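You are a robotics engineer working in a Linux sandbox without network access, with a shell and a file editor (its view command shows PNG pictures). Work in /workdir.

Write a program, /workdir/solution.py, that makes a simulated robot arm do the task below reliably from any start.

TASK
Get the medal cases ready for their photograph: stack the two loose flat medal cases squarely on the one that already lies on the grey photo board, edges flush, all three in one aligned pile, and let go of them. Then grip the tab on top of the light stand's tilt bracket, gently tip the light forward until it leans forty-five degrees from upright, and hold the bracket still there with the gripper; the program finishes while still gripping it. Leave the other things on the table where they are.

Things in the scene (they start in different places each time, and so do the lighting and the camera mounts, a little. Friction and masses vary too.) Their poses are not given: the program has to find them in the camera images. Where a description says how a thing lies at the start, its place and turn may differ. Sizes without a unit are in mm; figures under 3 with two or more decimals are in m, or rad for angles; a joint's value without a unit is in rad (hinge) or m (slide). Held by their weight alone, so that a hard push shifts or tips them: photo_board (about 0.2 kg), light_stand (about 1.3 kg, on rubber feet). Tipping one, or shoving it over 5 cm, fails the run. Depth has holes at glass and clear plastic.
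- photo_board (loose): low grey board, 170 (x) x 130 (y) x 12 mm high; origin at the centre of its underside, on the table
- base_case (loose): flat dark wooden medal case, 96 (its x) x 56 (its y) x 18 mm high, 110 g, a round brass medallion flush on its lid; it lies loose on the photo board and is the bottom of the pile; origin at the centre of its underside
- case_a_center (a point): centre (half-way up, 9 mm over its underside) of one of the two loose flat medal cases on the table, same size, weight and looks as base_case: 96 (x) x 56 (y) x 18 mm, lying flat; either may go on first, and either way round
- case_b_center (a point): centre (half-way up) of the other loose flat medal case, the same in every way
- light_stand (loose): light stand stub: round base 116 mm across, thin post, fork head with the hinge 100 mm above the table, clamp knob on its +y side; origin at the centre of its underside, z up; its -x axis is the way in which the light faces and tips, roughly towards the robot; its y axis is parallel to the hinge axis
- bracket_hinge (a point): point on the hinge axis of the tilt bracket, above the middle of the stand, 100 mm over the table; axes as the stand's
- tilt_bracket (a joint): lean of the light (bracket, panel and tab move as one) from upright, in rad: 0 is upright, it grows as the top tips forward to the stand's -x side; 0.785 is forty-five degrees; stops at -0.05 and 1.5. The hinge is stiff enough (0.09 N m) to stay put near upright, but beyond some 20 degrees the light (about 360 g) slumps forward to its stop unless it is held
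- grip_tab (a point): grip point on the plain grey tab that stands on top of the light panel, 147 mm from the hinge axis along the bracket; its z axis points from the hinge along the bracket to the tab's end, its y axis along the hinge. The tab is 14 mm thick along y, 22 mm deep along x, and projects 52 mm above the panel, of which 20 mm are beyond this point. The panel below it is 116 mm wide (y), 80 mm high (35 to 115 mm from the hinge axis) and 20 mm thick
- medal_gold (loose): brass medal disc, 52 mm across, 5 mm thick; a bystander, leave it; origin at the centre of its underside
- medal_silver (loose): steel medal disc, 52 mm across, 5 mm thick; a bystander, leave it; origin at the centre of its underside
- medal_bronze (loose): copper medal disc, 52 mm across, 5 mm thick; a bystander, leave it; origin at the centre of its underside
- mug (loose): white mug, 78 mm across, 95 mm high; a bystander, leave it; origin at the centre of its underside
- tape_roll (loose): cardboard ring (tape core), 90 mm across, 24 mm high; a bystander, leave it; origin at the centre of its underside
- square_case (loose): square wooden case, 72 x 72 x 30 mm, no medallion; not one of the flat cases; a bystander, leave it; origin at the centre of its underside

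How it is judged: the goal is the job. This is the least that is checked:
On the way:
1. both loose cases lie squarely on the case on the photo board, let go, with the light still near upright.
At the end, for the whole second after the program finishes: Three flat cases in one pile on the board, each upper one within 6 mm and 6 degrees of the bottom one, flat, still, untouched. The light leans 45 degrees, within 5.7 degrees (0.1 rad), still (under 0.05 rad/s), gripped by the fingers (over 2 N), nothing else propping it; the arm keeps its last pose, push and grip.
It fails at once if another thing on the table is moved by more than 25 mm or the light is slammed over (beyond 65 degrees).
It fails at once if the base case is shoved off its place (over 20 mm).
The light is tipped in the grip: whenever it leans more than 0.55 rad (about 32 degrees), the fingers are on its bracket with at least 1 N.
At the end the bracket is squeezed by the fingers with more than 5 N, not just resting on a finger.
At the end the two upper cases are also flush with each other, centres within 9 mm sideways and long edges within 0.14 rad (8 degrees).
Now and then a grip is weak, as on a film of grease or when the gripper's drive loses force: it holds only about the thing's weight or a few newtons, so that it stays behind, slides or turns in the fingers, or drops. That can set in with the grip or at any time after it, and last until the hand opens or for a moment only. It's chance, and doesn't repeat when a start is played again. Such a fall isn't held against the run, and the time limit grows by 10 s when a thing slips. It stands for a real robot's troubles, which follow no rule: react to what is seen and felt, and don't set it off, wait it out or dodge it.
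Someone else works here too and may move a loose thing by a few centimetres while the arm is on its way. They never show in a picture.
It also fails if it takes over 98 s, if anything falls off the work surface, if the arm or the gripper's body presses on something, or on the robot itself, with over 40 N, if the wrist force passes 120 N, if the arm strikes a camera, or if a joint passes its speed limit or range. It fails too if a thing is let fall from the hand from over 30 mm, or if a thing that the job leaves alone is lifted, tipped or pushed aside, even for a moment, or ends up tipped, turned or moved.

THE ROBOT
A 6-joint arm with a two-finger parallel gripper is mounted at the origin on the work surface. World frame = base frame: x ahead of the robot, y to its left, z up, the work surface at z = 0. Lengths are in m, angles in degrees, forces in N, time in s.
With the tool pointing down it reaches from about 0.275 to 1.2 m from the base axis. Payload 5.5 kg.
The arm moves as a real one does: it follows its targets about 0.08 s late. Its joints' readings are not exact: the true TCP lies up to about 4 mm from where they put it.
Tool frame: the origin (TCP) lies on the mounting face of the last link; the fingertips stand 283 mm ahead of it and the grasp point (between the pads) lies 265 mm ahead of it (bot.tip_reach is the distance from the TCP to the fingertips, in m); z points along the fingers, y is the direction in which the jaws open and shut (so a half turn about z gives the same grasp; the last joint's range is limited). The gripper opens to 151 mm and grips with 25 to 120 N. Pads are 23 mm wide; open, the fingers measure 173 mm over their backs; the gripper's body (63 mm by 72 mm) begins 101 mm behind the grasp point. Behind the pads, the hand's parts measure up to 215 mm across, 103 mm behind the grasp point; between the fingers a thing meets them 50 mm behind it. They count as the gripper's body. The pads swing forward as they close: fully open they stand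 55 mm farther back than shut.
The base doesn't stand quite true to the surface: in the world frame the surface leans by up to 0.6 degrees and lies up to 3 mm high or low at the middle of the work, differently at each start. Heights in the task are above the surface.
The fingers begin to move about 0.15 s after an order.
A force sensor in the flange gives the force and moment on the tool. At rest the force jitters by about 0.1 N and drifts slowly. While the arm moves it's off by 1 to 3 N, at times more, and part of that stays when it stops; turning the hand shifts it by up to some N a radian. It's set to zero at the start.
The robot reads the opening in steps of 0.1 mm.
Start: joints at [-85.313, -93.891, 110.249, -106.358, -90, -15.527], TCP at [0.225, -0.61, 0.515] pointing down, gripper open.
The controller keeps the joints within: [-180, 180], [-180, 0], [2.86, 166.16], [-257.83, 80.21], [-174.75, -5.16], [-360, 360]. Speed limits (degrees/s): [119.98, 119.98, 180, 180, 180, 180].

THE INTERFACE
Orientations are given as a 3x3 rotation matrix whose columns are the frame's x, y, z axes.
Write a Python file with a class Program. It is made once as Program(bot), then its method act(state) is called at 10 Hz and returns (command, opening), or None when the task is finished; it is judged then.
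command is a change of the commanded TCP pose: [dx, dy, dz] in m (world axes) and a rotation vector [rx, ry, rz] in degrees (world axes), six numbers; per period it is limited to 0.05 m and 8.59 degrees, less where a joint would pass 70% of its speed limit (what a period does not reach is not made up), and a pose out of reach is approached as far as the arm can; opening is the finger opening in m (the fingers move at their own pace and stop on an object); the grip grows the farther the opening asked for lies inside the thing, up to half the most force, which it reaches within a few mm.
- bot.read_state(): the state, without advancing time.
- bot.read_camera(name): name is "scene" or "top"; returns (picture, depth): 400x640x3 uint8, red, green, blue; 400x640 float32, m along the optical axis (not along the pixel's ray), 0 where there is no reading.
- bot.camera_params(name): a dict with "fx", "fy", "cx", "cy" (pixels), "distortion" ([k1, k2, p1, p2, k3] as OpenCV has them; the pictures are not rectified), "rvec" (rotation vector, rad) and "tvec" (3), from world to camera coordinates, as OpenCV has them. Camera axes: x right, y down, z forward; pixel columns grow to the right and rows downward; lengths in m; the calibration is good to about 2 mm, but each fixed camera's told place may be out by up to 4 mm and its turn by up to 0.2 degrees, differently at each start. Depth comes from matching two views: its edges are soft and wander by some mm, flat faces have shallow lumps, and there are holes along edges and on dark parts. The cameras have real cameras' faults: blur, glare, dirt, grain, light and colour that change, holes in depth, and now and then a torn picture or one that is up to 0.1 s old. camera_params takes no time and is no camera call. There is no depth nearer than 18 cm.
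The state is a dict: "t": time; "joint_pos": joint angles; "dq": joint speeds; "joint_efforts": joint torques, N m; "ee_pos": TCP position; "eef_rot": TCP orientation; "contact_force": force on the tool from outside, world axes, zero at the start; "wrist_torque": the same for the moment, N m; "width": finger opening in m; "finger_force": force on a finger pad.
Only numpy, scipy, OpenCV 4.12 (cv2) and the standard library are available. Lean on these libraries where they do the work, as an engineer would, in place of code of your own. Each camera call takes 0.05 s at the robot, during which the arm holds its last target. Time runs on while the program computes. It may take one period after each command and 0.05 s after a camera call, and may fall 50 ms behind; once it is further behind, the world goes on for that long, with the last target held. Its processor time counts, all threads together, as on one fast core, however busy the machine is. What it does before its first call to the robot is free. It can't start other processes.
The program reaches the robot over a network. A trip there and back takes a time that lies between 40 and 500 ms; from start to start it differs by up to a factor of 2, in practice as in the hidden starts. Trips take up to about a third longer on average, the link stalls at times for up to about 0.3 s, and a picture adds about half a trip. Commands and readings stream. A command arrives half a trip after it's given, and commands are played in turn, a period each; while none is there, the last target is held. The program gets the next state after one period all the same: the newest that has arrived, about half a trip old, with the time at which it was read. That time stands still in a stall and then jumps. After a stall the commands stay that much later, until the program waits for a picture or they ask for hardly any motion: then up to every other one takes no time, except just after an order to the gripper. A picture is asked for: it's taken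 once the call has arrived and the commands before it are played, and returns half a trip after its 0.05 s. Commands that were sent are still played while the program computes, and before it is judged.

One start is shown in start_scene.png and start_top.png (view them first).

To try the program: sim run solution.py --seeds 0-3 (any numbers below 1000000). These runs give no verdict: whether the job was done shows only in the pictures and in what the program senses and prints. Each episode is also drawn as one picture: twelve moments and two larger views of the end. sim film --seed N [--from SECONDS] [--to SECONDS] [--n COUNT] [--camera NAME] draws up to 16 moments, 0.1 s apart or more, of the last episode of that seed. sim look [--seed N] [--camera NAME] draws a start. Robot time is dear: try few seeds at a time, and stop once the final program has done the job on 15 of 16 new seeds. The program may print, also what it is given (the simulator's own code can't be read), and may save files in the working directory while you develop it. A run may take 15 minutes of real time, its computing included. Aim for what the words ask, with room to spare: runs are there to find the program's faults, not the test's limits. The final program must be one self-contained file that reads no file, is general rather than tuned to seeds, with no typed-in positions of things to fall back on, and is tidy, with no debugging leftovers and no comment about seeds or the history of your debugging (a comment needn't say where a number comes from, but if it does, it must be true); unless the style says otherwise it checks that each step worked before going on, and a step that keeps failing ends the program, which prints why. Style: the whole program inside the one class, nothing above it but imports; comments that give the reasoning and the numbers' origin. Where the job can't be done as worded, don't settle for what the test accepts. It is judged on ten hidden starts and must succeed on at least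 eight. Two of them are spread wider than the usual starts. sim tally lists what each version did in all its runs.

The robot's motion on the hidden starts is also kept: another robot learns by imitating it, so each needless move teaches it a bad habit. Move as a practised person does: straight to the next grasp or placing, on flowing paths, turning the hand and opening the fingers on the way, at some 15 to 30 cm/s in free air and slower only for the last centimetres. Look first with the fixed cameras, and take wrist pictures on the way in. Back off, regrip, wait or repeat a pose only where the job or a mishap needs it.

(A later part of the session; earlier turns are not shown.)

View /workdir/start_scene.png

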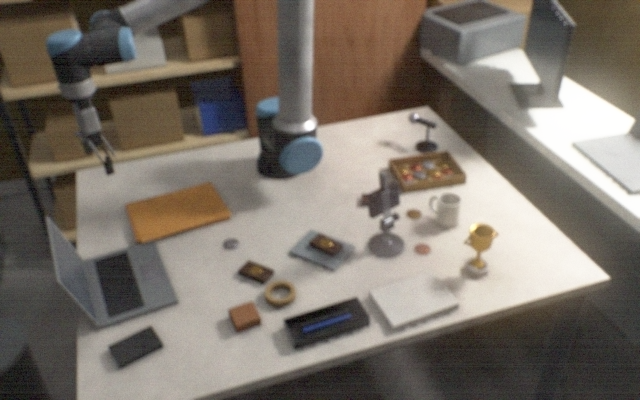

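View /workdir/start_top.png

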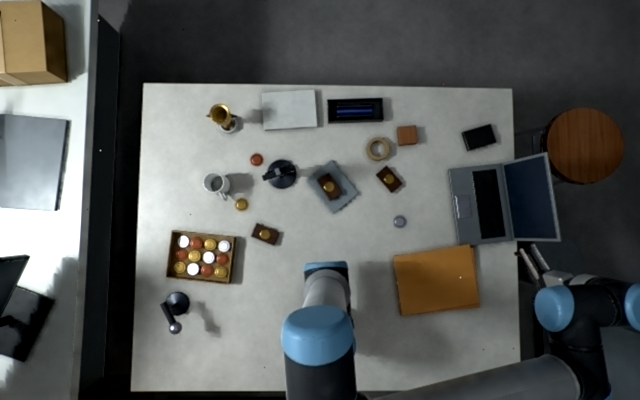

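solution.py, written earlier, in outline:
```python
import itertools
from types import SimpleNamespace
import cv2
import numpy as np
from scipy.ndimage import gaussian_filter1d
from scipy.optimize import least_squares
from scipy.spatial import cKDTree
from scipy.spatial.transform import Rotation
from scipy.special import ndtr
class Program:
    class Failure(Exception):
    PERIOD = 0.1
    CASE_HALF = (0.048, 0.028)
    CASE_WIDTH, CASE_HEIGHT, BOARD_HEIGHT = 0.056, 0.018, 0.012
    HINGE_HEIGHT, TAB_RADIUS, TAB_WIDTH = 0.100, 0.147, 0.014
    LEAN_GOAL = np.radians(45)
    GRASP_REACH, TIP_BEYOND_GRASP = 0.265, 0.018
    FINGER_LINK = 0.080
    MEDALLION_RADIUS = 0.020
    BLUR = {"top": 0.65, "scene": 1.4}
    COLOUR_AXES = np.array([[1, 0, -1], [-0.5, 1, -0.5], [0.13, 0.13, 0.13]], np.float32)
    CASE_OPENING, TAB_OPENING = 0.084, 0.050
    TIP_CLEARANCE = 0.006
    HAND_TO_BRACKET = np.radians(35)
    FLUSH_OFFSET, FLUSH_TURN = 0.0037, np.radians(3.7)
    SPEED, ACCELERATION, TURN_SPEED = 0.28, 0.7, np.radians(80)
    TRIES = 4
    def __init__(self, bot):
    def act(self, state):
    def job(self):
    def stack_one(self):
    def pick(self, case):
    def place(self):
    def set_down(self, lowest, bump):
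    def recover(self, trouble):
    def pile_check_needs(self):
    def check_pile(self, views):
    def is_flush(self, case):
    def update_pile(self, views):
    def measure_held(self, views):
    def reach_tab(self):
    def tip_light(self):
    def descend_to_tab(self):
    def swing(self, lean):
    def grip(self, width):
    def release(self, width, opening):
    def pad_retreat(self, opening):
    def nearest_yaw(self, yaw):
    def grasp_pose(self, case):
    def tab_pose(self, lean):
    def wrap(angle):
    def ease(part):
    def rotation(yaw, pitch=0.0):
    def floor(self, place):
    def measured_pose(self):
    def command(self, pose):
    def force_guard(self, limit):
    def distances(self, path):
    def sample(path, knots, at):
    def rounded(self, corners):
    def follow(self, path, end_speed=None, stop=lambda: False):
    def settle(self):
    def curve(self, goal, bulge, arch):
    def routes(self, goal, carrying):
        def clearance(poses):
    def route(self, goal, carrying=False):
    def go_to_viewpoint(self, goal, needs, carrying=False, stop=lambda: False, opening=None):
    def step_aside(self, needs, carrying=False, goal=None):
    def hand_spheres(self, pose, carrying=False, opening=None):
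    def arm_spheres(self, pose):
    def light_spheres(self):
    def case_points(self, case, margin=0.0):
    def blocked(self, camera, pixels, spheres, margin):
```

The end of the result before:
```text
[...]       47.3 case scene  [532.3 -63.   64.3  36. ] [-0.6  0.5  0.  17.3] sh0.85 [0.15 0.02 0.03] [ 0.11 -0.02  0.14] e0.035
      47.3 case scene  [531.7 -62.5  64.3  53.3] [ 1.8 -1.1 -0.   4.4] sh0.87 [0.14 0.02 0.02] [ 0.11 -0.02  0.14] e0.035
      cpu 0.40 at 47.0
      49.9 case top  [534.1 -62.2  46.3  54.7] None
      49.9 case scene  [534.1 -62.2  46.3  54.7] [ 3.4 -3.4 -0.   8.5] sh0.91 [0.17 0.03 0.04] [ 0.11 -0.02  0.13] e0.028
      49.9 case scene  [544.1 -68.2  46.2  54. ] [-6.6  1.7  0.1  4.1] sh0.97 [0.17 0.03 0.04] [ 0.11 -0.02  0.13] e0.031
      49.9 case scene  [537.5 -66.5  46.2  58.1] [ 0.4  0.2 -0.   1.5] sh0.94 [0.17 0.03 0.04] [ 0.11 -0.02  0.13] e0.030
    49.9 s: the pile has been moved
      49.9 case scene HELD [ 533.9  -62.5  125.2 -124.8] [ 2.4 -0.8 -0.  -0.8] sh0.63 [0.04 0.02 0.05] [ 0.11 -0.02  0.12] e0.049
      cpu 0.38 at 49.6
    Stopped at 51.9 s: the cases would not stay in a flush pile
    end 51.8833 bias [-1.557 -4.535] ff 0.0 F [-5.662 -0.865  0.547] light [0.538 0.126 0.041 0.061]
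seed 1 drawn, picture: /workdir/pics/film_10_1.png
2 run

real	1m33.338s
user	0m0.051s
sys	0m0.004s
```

View /workdir/pics/film_10_1.png

```bash
cd /workdir; cat > show.py <<'E'
import sys,pickle,cv2,numpy as np
from solution import Program
np.set_printoptions(suppress=True,precision=1,linewidth=200)
class B:
    def __init__(s,L): s.L=L
    def camera_params(s,n): return s.L['cam'][n]
def load(i):
    L=pickle.load(open('logs/%s.pkl'%i,'rb'));return L,Program(B(L))
if __name__=='__main__':
  L,p=load(sys.argv[1])
  if sys.argv[2]=='st':
    for st,pose,op in L['st']:
        if float(sys.argv[3])<=st['t']<=float(sys.argv[4]):
            p.state=st;p.pose=pose;m=p.measured_pose();k=[1e3,1e3,1e3,57.3,57.3]
            print('%.2f'%st['t'],pose*k,(m-pose)*k,'op%.0f w%.1f ff%.1f'%(op*1e3,st['width']*1e3,st['finger_force']),st['contact_force'],(st['wrist_torque']*10))
  if sys.argv[2]=='pics':
    T=[]
    for i in map(int,sys.argv[3:]):
      row=[]
      for n,(im,d),st,pose in L['pics'][2*i:2*i+2]:
        c=p.cameras[n];S=np.vstack([p.hand_spheres(pose,False,st['width']),p.arm_spheres(pose)]);u=p.project(c,pose[None,:3])[0].round()
        f=4 if n=='top' else 6;r=(100,60) if n=='top' else (60,40)
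        o=cv2.resize(im[...,::-1],None,fx=f,fy=f,interpolation=cv2.INTER_CUBIC)
        m=cv2.resize(p.silhouette(c,S,0).astype('u1'),None,fx=f,fy=f,interpolation=0)
        cv2.drawContours(o,cv2.findContours(m,cv2.RETR_LIST,cv2.CHAIN_APPROX_NONE)[0],-1,(0,255,0),1)
        row.append(cv2.getRectSubPix(o,(2*r[0]*f,2*r[1]*f),(u[0]*f,u[1]*f)))
      T.append(np.hstack(row))
    cv2.imwrite('pics/T.png',np.vstack(T))
E
python3 show.py 34166 st 3.3 9.5; python3 show.py 34166 pics 1 2 5 7
```

View /workdir/pics/T.png

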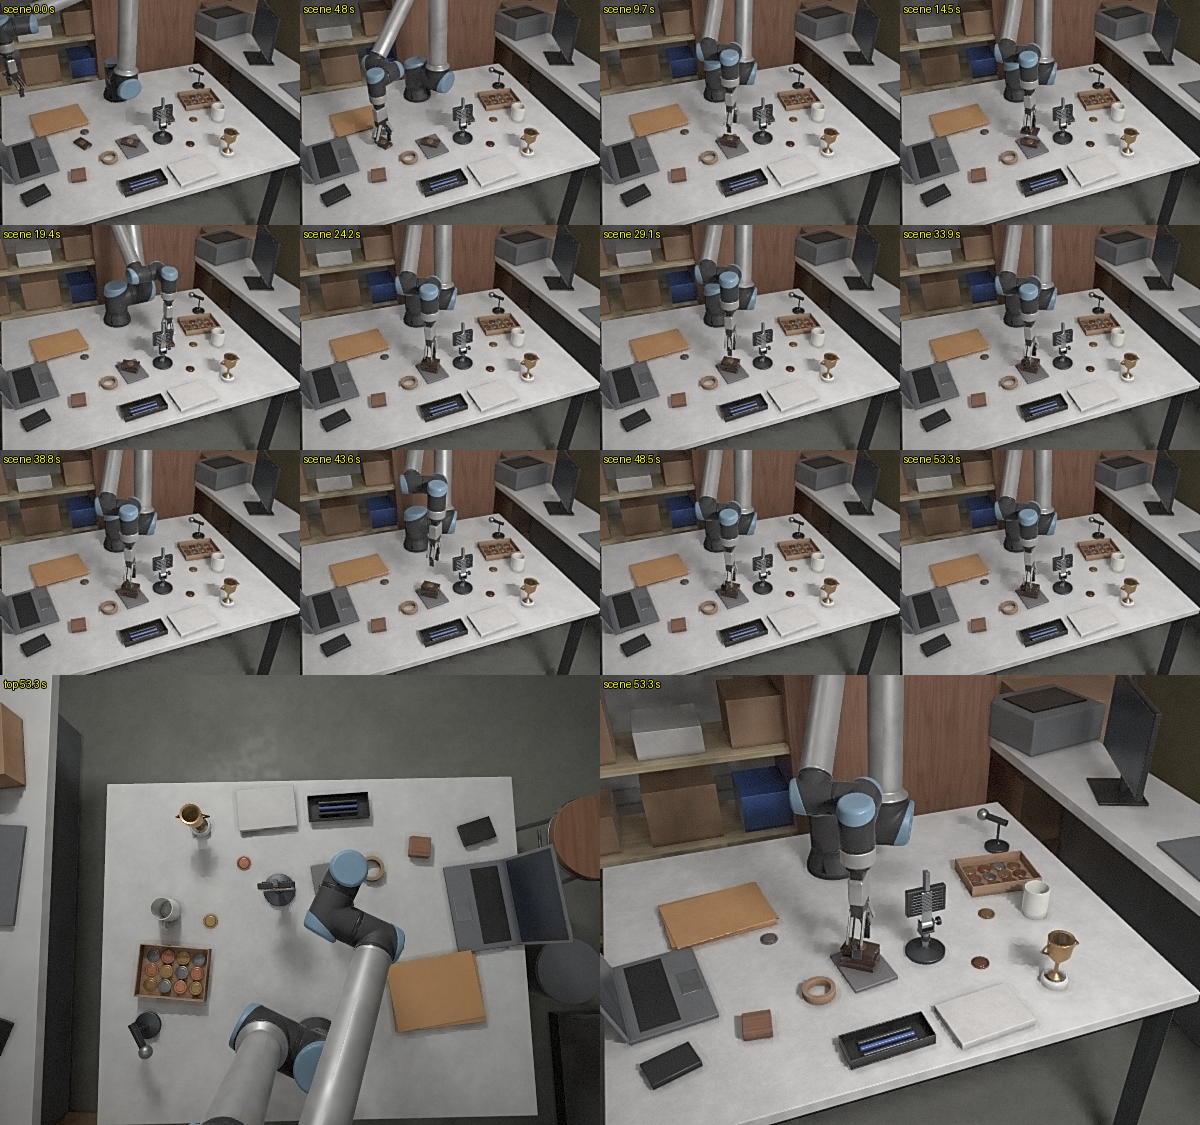

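```text
3.33 [ 438.9 -315.4   75.6 -150.4    0. ] [-1.6 -1.9 11.9  0.2 -0. ] op84 w84.0 ff0.0 [-8.9  1.2 -0.6] [ 0.3  0.1 -0.5]
3.74 [ 439.1 -315.1   65.9 -150.8    0. ] [-0.3 -0.5 12.9  0.6 -0. ] op84 w84.0 ff0.0 [-8.6  0.9  0.5] [ 0.2  0.6 -0.3]
3.84 [ 439.2 -314.8   50.1 -151.     0. ] [-0.3 -0.8 26.9  0.8  0. ] op84 w84.0 ff0.0 [-9.1  1.1  0.8] [ 0.3  1.  -0.6]
3.94 [ 439.3 -314.8   36.8 -151.1    0. ] [-0.  -0.7 33.1  0.5  0. ] op84 w84.0 ff0.0 [-9.7  0.5 -0.2] [ 0.3  1.1 -0.4]
4.04 [ 439.3 -314.8   29.9 -151.1    0. ] [ 0.2 -0.4 26.9  0.1  0. ] op84 w84.0 ff0.0 [-8.5  1.3 -0.8] [-0.5 -0.1 -0.4]
4.14 [ 439.3 -314.8   25.1 -151.1    0. ] [ 0.  -0.1 18.2  0.  -0. ] op84 w84.0 ff0.0 [-8.   1.1  0.8] [-0.3  0.2 -0.4]
4.24 [ 439.3 -314.8   20.3 -151.1    0. ] [-0.1  0.2 13.1  0.  -0. ] op84 w84.0 ff0.0 [-8.6  0.6 -0.6] [-0.1  0.5 -0.3]
4.34 [ 439.3 -314.8   17.4 -151.1    0. ] [-0.1  0.1 10.  -0.  -0. ] op84 w84.0 ff0.0 [-8.7  0.5  0.4] [-0.2  0.6 -0.4]
4.44 [ 439.3 -314.8   17.4 -151.1    0. ] [-0.   0.   5.2 -0.  -0. ] op48 w84.0 ff0.0 [-8.8  0.2  0.5] [-0.   0.3 -0.5]
4.54 [ 439.3 -314.8   17.4 -151.1    0. ] [-0.1  0.1  1.4  0.  -0. ] op48 w84.0 ff0.0 [-8.3  0.6  0.3] [-0.2  0.3 -0.3]
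4.63 [ 439.3 -314.8   17.4 -151.1    0. ] [-0.1  0.1 -0.   0.  -0. ] op48 w84.0 ff0.0 [-8.4  0.8  0.1] [-0.1  0.6 -0.3]
4.74 [ 439.3 -314.8   17.4 -151.1    0. ] [-0. -0. -0. -0. -0.] op48 w73.7 ff0.0 [-8.8  1.   0.5] [ 1.3  1.2 -0.5]
4.84 [ 439.3 -314.8   17.4 -151.1    0. ] [ 0.1 -0.1  0.1  0.   0. ] op48 w57.7 ff0.1 [-8.3 -0.1  0.6] [-2.1 -0.6 -0.6]
4.94 [ 439.3 -314.8   20.8 -151.1    0. ] [ 0.5 -0.6 -2.8  0.   0. ] op48 w53.6 ff62.6 [-9.   1.7 10.7] [ 5.6  3.5 -0.4]
5.04 [ 439.3 -314.8   30.8 -151.1    0. ] [  0.5  -0.6 -12.8   0.    0. ] op48 w53.6 ff62.6 [-9.2  1.5 10.7] [ 5.2  3.1 -0.4]
5.13 [ 439.3 -314.8   47.5 -151.1    0. ] [ -0.    0.  -28.5   0.   -0. ] op48 w53.4 ff63.2 [-8.5  1.1 -1.3] [ 0.4  0.9 -0.3]
5.24 [ 439.4 -314.3   66.6 -151.1    0. ] [ -0.4  -0.1 -40.9  -0.   -0. ] op48 w53.4 ff63.2 [-8.3  1.4 -3. ] [-0.3  0.2 -0.5]
5.34 [ 441.  -310.3   78.5 -150.9    0. ] [ -2.   -4.1 -39.6  -0.2  -0. ] op48 w53.4 ff63.2 [-9.4 -0.2 -2.3] [-0.1  0.2 -0.5]
5.44 [ 445.2 -299.4   82.8 -150.2    0. ] [ -5.9 -15.  -25.9  -0.8  -0. ] op48 w53.4 ff63.2 [-8.5  0.6 -2. ] [-0.2  1.  -0.4]
5.54 [ 451.9 -281.9   83.3 -148.6    0. ] [-11.4 -30.6 -10.7  -2.3  -0. ] op48 w53.4 ff63.2 [-8.2  0.   0. ] [-0.8  1.2 -0.5]
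5.64 [ 460.5 -259.3   83.3 -146.     0. ] [-17.1 -45.7  -2.5  -4.5   0. ] op48 w53.4 ff63.2 [-8.4 -0.2 -1. ] [-1.4  1.2 -0.2]
5.74 [ 469.5 -235.9   83.3 -142.9    0. ] [-20.7 -54.8  -0.1  -6.5  -0. ] op48 w53.4 ff63.2 [-9.4  0.3 -1.1] [-1.3  0.9 -0.5]
5.83 [ 478.5 -212.5   83.3 -139.8    0. ] [-22.7 -59.8   0.   -7.7  -0. ] op48 w53.4 ff63.2 [-8.3 -0.4 -0.9] [-0.9  0.7 -0.4]
5.94 [ 486.1 -192.5   83.3 -137.1    0. ] [-21.  -55.   -0.   -7.3  -0. ] op48 w53.4 ff63.2 [-8.7 -0.4 -1.9] [-0.2  0.5 -0.4]
6.04 [ 491.7 -178.1   83.3 -135.3    0. ] [-17.5 -46.   -0.   -6.   -0. ] op48 w53.4 ff63.2 [-7.7 -1.3 -0.3] [-0.   0.1 -0.5]
6.14 [ 495.  -169.4   83.3 -134.3    0. ] [-12.6 -33.   -0.1  -4.2  -0. ] op48 w53.4 ff63.2 [-6.8  0.8 -0.7] [ 0.7 -0.1 -0.5]
6.24 [ 496.1 -166.4   83.3 -133.9    0. ] [ -7.3 -18.8  -0.1  -2.3   0. ] op48 w53.4 ff63.2 [-7.4  1.  -0.3] [ 0.9 -0.2 -0.4]
6.34 [ 497.3 -163.4   83.3 -133.7    0. ] [ -4.1 -10.3  -0.1  -1.    0. ] op48 w53.4 ff63.2 [-7.9 -0.1 -1.9] [ 1.2 -0.2 -0.3]
6.75 [ 500.7 -154.6   83.3 -133.3    0. ] [ -4.6 -11.7  -0.1  -0.6  -0. ] op48 w53.4 ff63.2 [-7.1 -1.3 -1.1] [-1.2  0.9 -0.5]
6.85 [ 506.2 -140.1   83.3 -132.2    0. ] [ -9.5 -24.5  -0.1  -1.6  -0. ] op48 w53.4 ff63.2 [-7.2 -0.5 -1.5] [-0.2  0.6 -0.7]
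6.95 [ 514.  -119.8   83.3 -130.6    0. ] [-15.  -39.   -0.1  -2.9  -0. ] op48 w53.4 ff63.2 [-8.6 -1.3 -0.8] [-1.6  0.9 -0.5]
7.05 [ 522.2  -98.5   83.2 -129.1    0. ] [-18.6 -48.6  -0.   -3.6  -0. ] op48 w53.4 ff63.2 [-6.6 -1.6 -1.7] [-1.4  0.9 -0.4]
7.15 [ 528.2  -82.8   82.2 -128.6    0. ] [-17.9 -46.9   1.   -2.8  -0. ] op48 w53.4 ff63.2 [-7.5  0.5 -1. ] [-1.1  0.6 -0.5]
7.25 [ 531.5  -74.2   76.3 -128.5    0. ] [-13.3 -34.9   6.9  -1.4  -0. ] op48 w53.4 ff63.2 [-6.7 -1.3 -1.6] [ 0.2  0.1 -0.4]
7.35 [ 532.4  -71.9   66.8 -128.4    0. ] [ -7.2 -18.8  15.8  -0.4   0. ] op48 w53.4 ff63.2 [-7.9 -1.  -0.5] [ 1.2  0.1 -0.5]
7.45 [ 532.5  -71.7   62.6 -128.4    0. ] [-2.5 -7.  16.5 -0.1  0. ] op48 w53.4 ff63.2 [-6.  -0.1  0.5] [ 1.4  0.  -0.6]
7.54 [ 532.5  -71.6   59.8 -128.4    0. ] [-0.6 -1.9 12.5  0.   0. ] op48 w53.4 ff63.2 [-7.1 -0.5 -0.1] [ 0.9  0.  -0.6]
7.65 [ 532.5  -71.5   56.9 -128.4    0. ] [-0.4 -0.1  7.8  0.  -0. ] op48 w53.4 ff63.2 [-6.5 -1.3 -1.2] [ 0.   0.2 -0.6]
7.75 [ 532.5  -71.5   54.  -128.4    0. ] [-0.2  0.   7.   0.  -0. ] op48 w53.4 ff63.2 [-6.6 -1.5 -0.2] [-0.1  0.4 -0.3]
7.85 [ 532.5  -71.5   51.7 -128.4    0. ] [-0.2  0.   6.5  0.  -0. ] op48 w53.4 ff63.2 [-6.9 -0.4 -0.8] [-0.1  0.3 -0.4]
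7.95 [ 532.5  -71.5   50.2 -128.4    0. ] [-0.1  0.   5.1  0.  -0. ] op48 w53.4 ff63.2 [-5.9 -0.9 -0.4] [-0.2  0.4 -0.6]
8.05 [ 532.5  -71.5   49.2 -128.4    0. ] [-0.1  0.   3.5 -0.  -0. ] op48 w53.4 ff63.2 [-6.8 -0.4 -1. ] [-0.2  0.4 -0.5]
8.15 [ 532.5  -71.5   48.2 -128.4    0. ] [-0.1  0.1  2.6  0.  -0. ] op48 w53.4 ff63.2 [-6.3 -0.9 -0.5] [-0.1  0.3 -0.6]
8.25 [ 532.5  -71.5   47.2 -128.4    0. ] [-0.1  0.1  2.4  0.  -0. ] op48 w53.4 ff63.2 [-6.7 -0.7 -0.8] [-0.2  0.3 -0.5]
8.35 [ 532.5  -71.5   46.2 -128.4    0. ] [-0.1  0.1  2.4  0.  -0. ] op48 w53.4 ff63.2 [-6.7 -0.8 -0.7] [-0.2  0.3 -0.5]
8.45 [ 532.5  -71.5   45.2 -128.4    0. ] [-0.1  0.   2.4 -0.  -0. ] op48 w53.4 ff63.2 [-6.3 -0.7 -0.9] [-0.2  0.6 -0.5]
8.55 [ 532.5  -71.5   47.2 -128.4    0. ] [ 0.3 -0.1 -0.1  0.   0. ] op48 w53.4 ff65.0 [-10.9   1.4  18. ] [ 9.8 19.3 -0.5]
8.65 [ 532.5  -71.5   47.2 -128.4    0. ] [ 1.1 -0.5 -0.3  0.   0. ] op84 w53.4 ff66.5 [-14.4   2.8  33.9] [17.9 34.5 -0.4]
8.75 [ 532.5  -71.5   47.2 -128.4    0. ] [ 0.9 -0.4  0.   0.   0. ] op84 w53.4 ff63.4 [-5.8 -1.1  1.1] [-0.8 -1.4 -0.5]
8.85 [ 532.5  -71.5   47.2 -128.4    0. ] [ 0.1 -0.1  0.1  0.   0. ] op84 w53.4 ff63.3 [-6.4 -0.8 -0.3] [-0.  -0.3 -0.6]
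8.95 [ 532.5  -71.5   50.8 -128.4    0. ] [-0.  -0.  -3.5  0.  -0. ] op84 w63.7 ff0.0 [-6.6 -0.7  0.4] [-0.2  0.7 -0.3]
9.05 [ 532.5  -71.5   61.1 -128.4    0. ] [ -0.   -0.  -13.9  -0.   -0. ] op84 w79.8 ff0.0 [-6.5 -0.7  0.4] [-0.1  0.3 -0.6]
9.15 [ 532.4  -71.4   78.4 -128.4    0. ] [ -0.    0.  -29.4  -0.   -0. ] op84 w84.0 ff0.0 [-6.2 -0.9 -0. ] [-0.2 -0.2 -0.6]
9.25 [ 530.2  -70.3   93.5 -128.4    0. ] [  2.   -1.1 -37.6  -0.1  -0. ] op84 w84.0 ff0.0 [-5.6 -0.5 -0.7] [-0.3 -0.2 -0.5]
9.35 [ 522.3  -65.6  100.1 -128.     0. ] [  9.9  -5.7 -30.4  -0.5  -0. ] op84 w84.0 ff0.0 [-7.  -1.6 -0.8] [-0.2  0.2 -0.6]
9.45 [ 508.   -55.9  101.3 -126.8    0. ] [ 23.3 -15.  -15.3  -1.6  -0. ] op84 w84.0 ff0.0 [-6.7 -0.2 -0.3] [-0.2 -0.1 -0.5]
```

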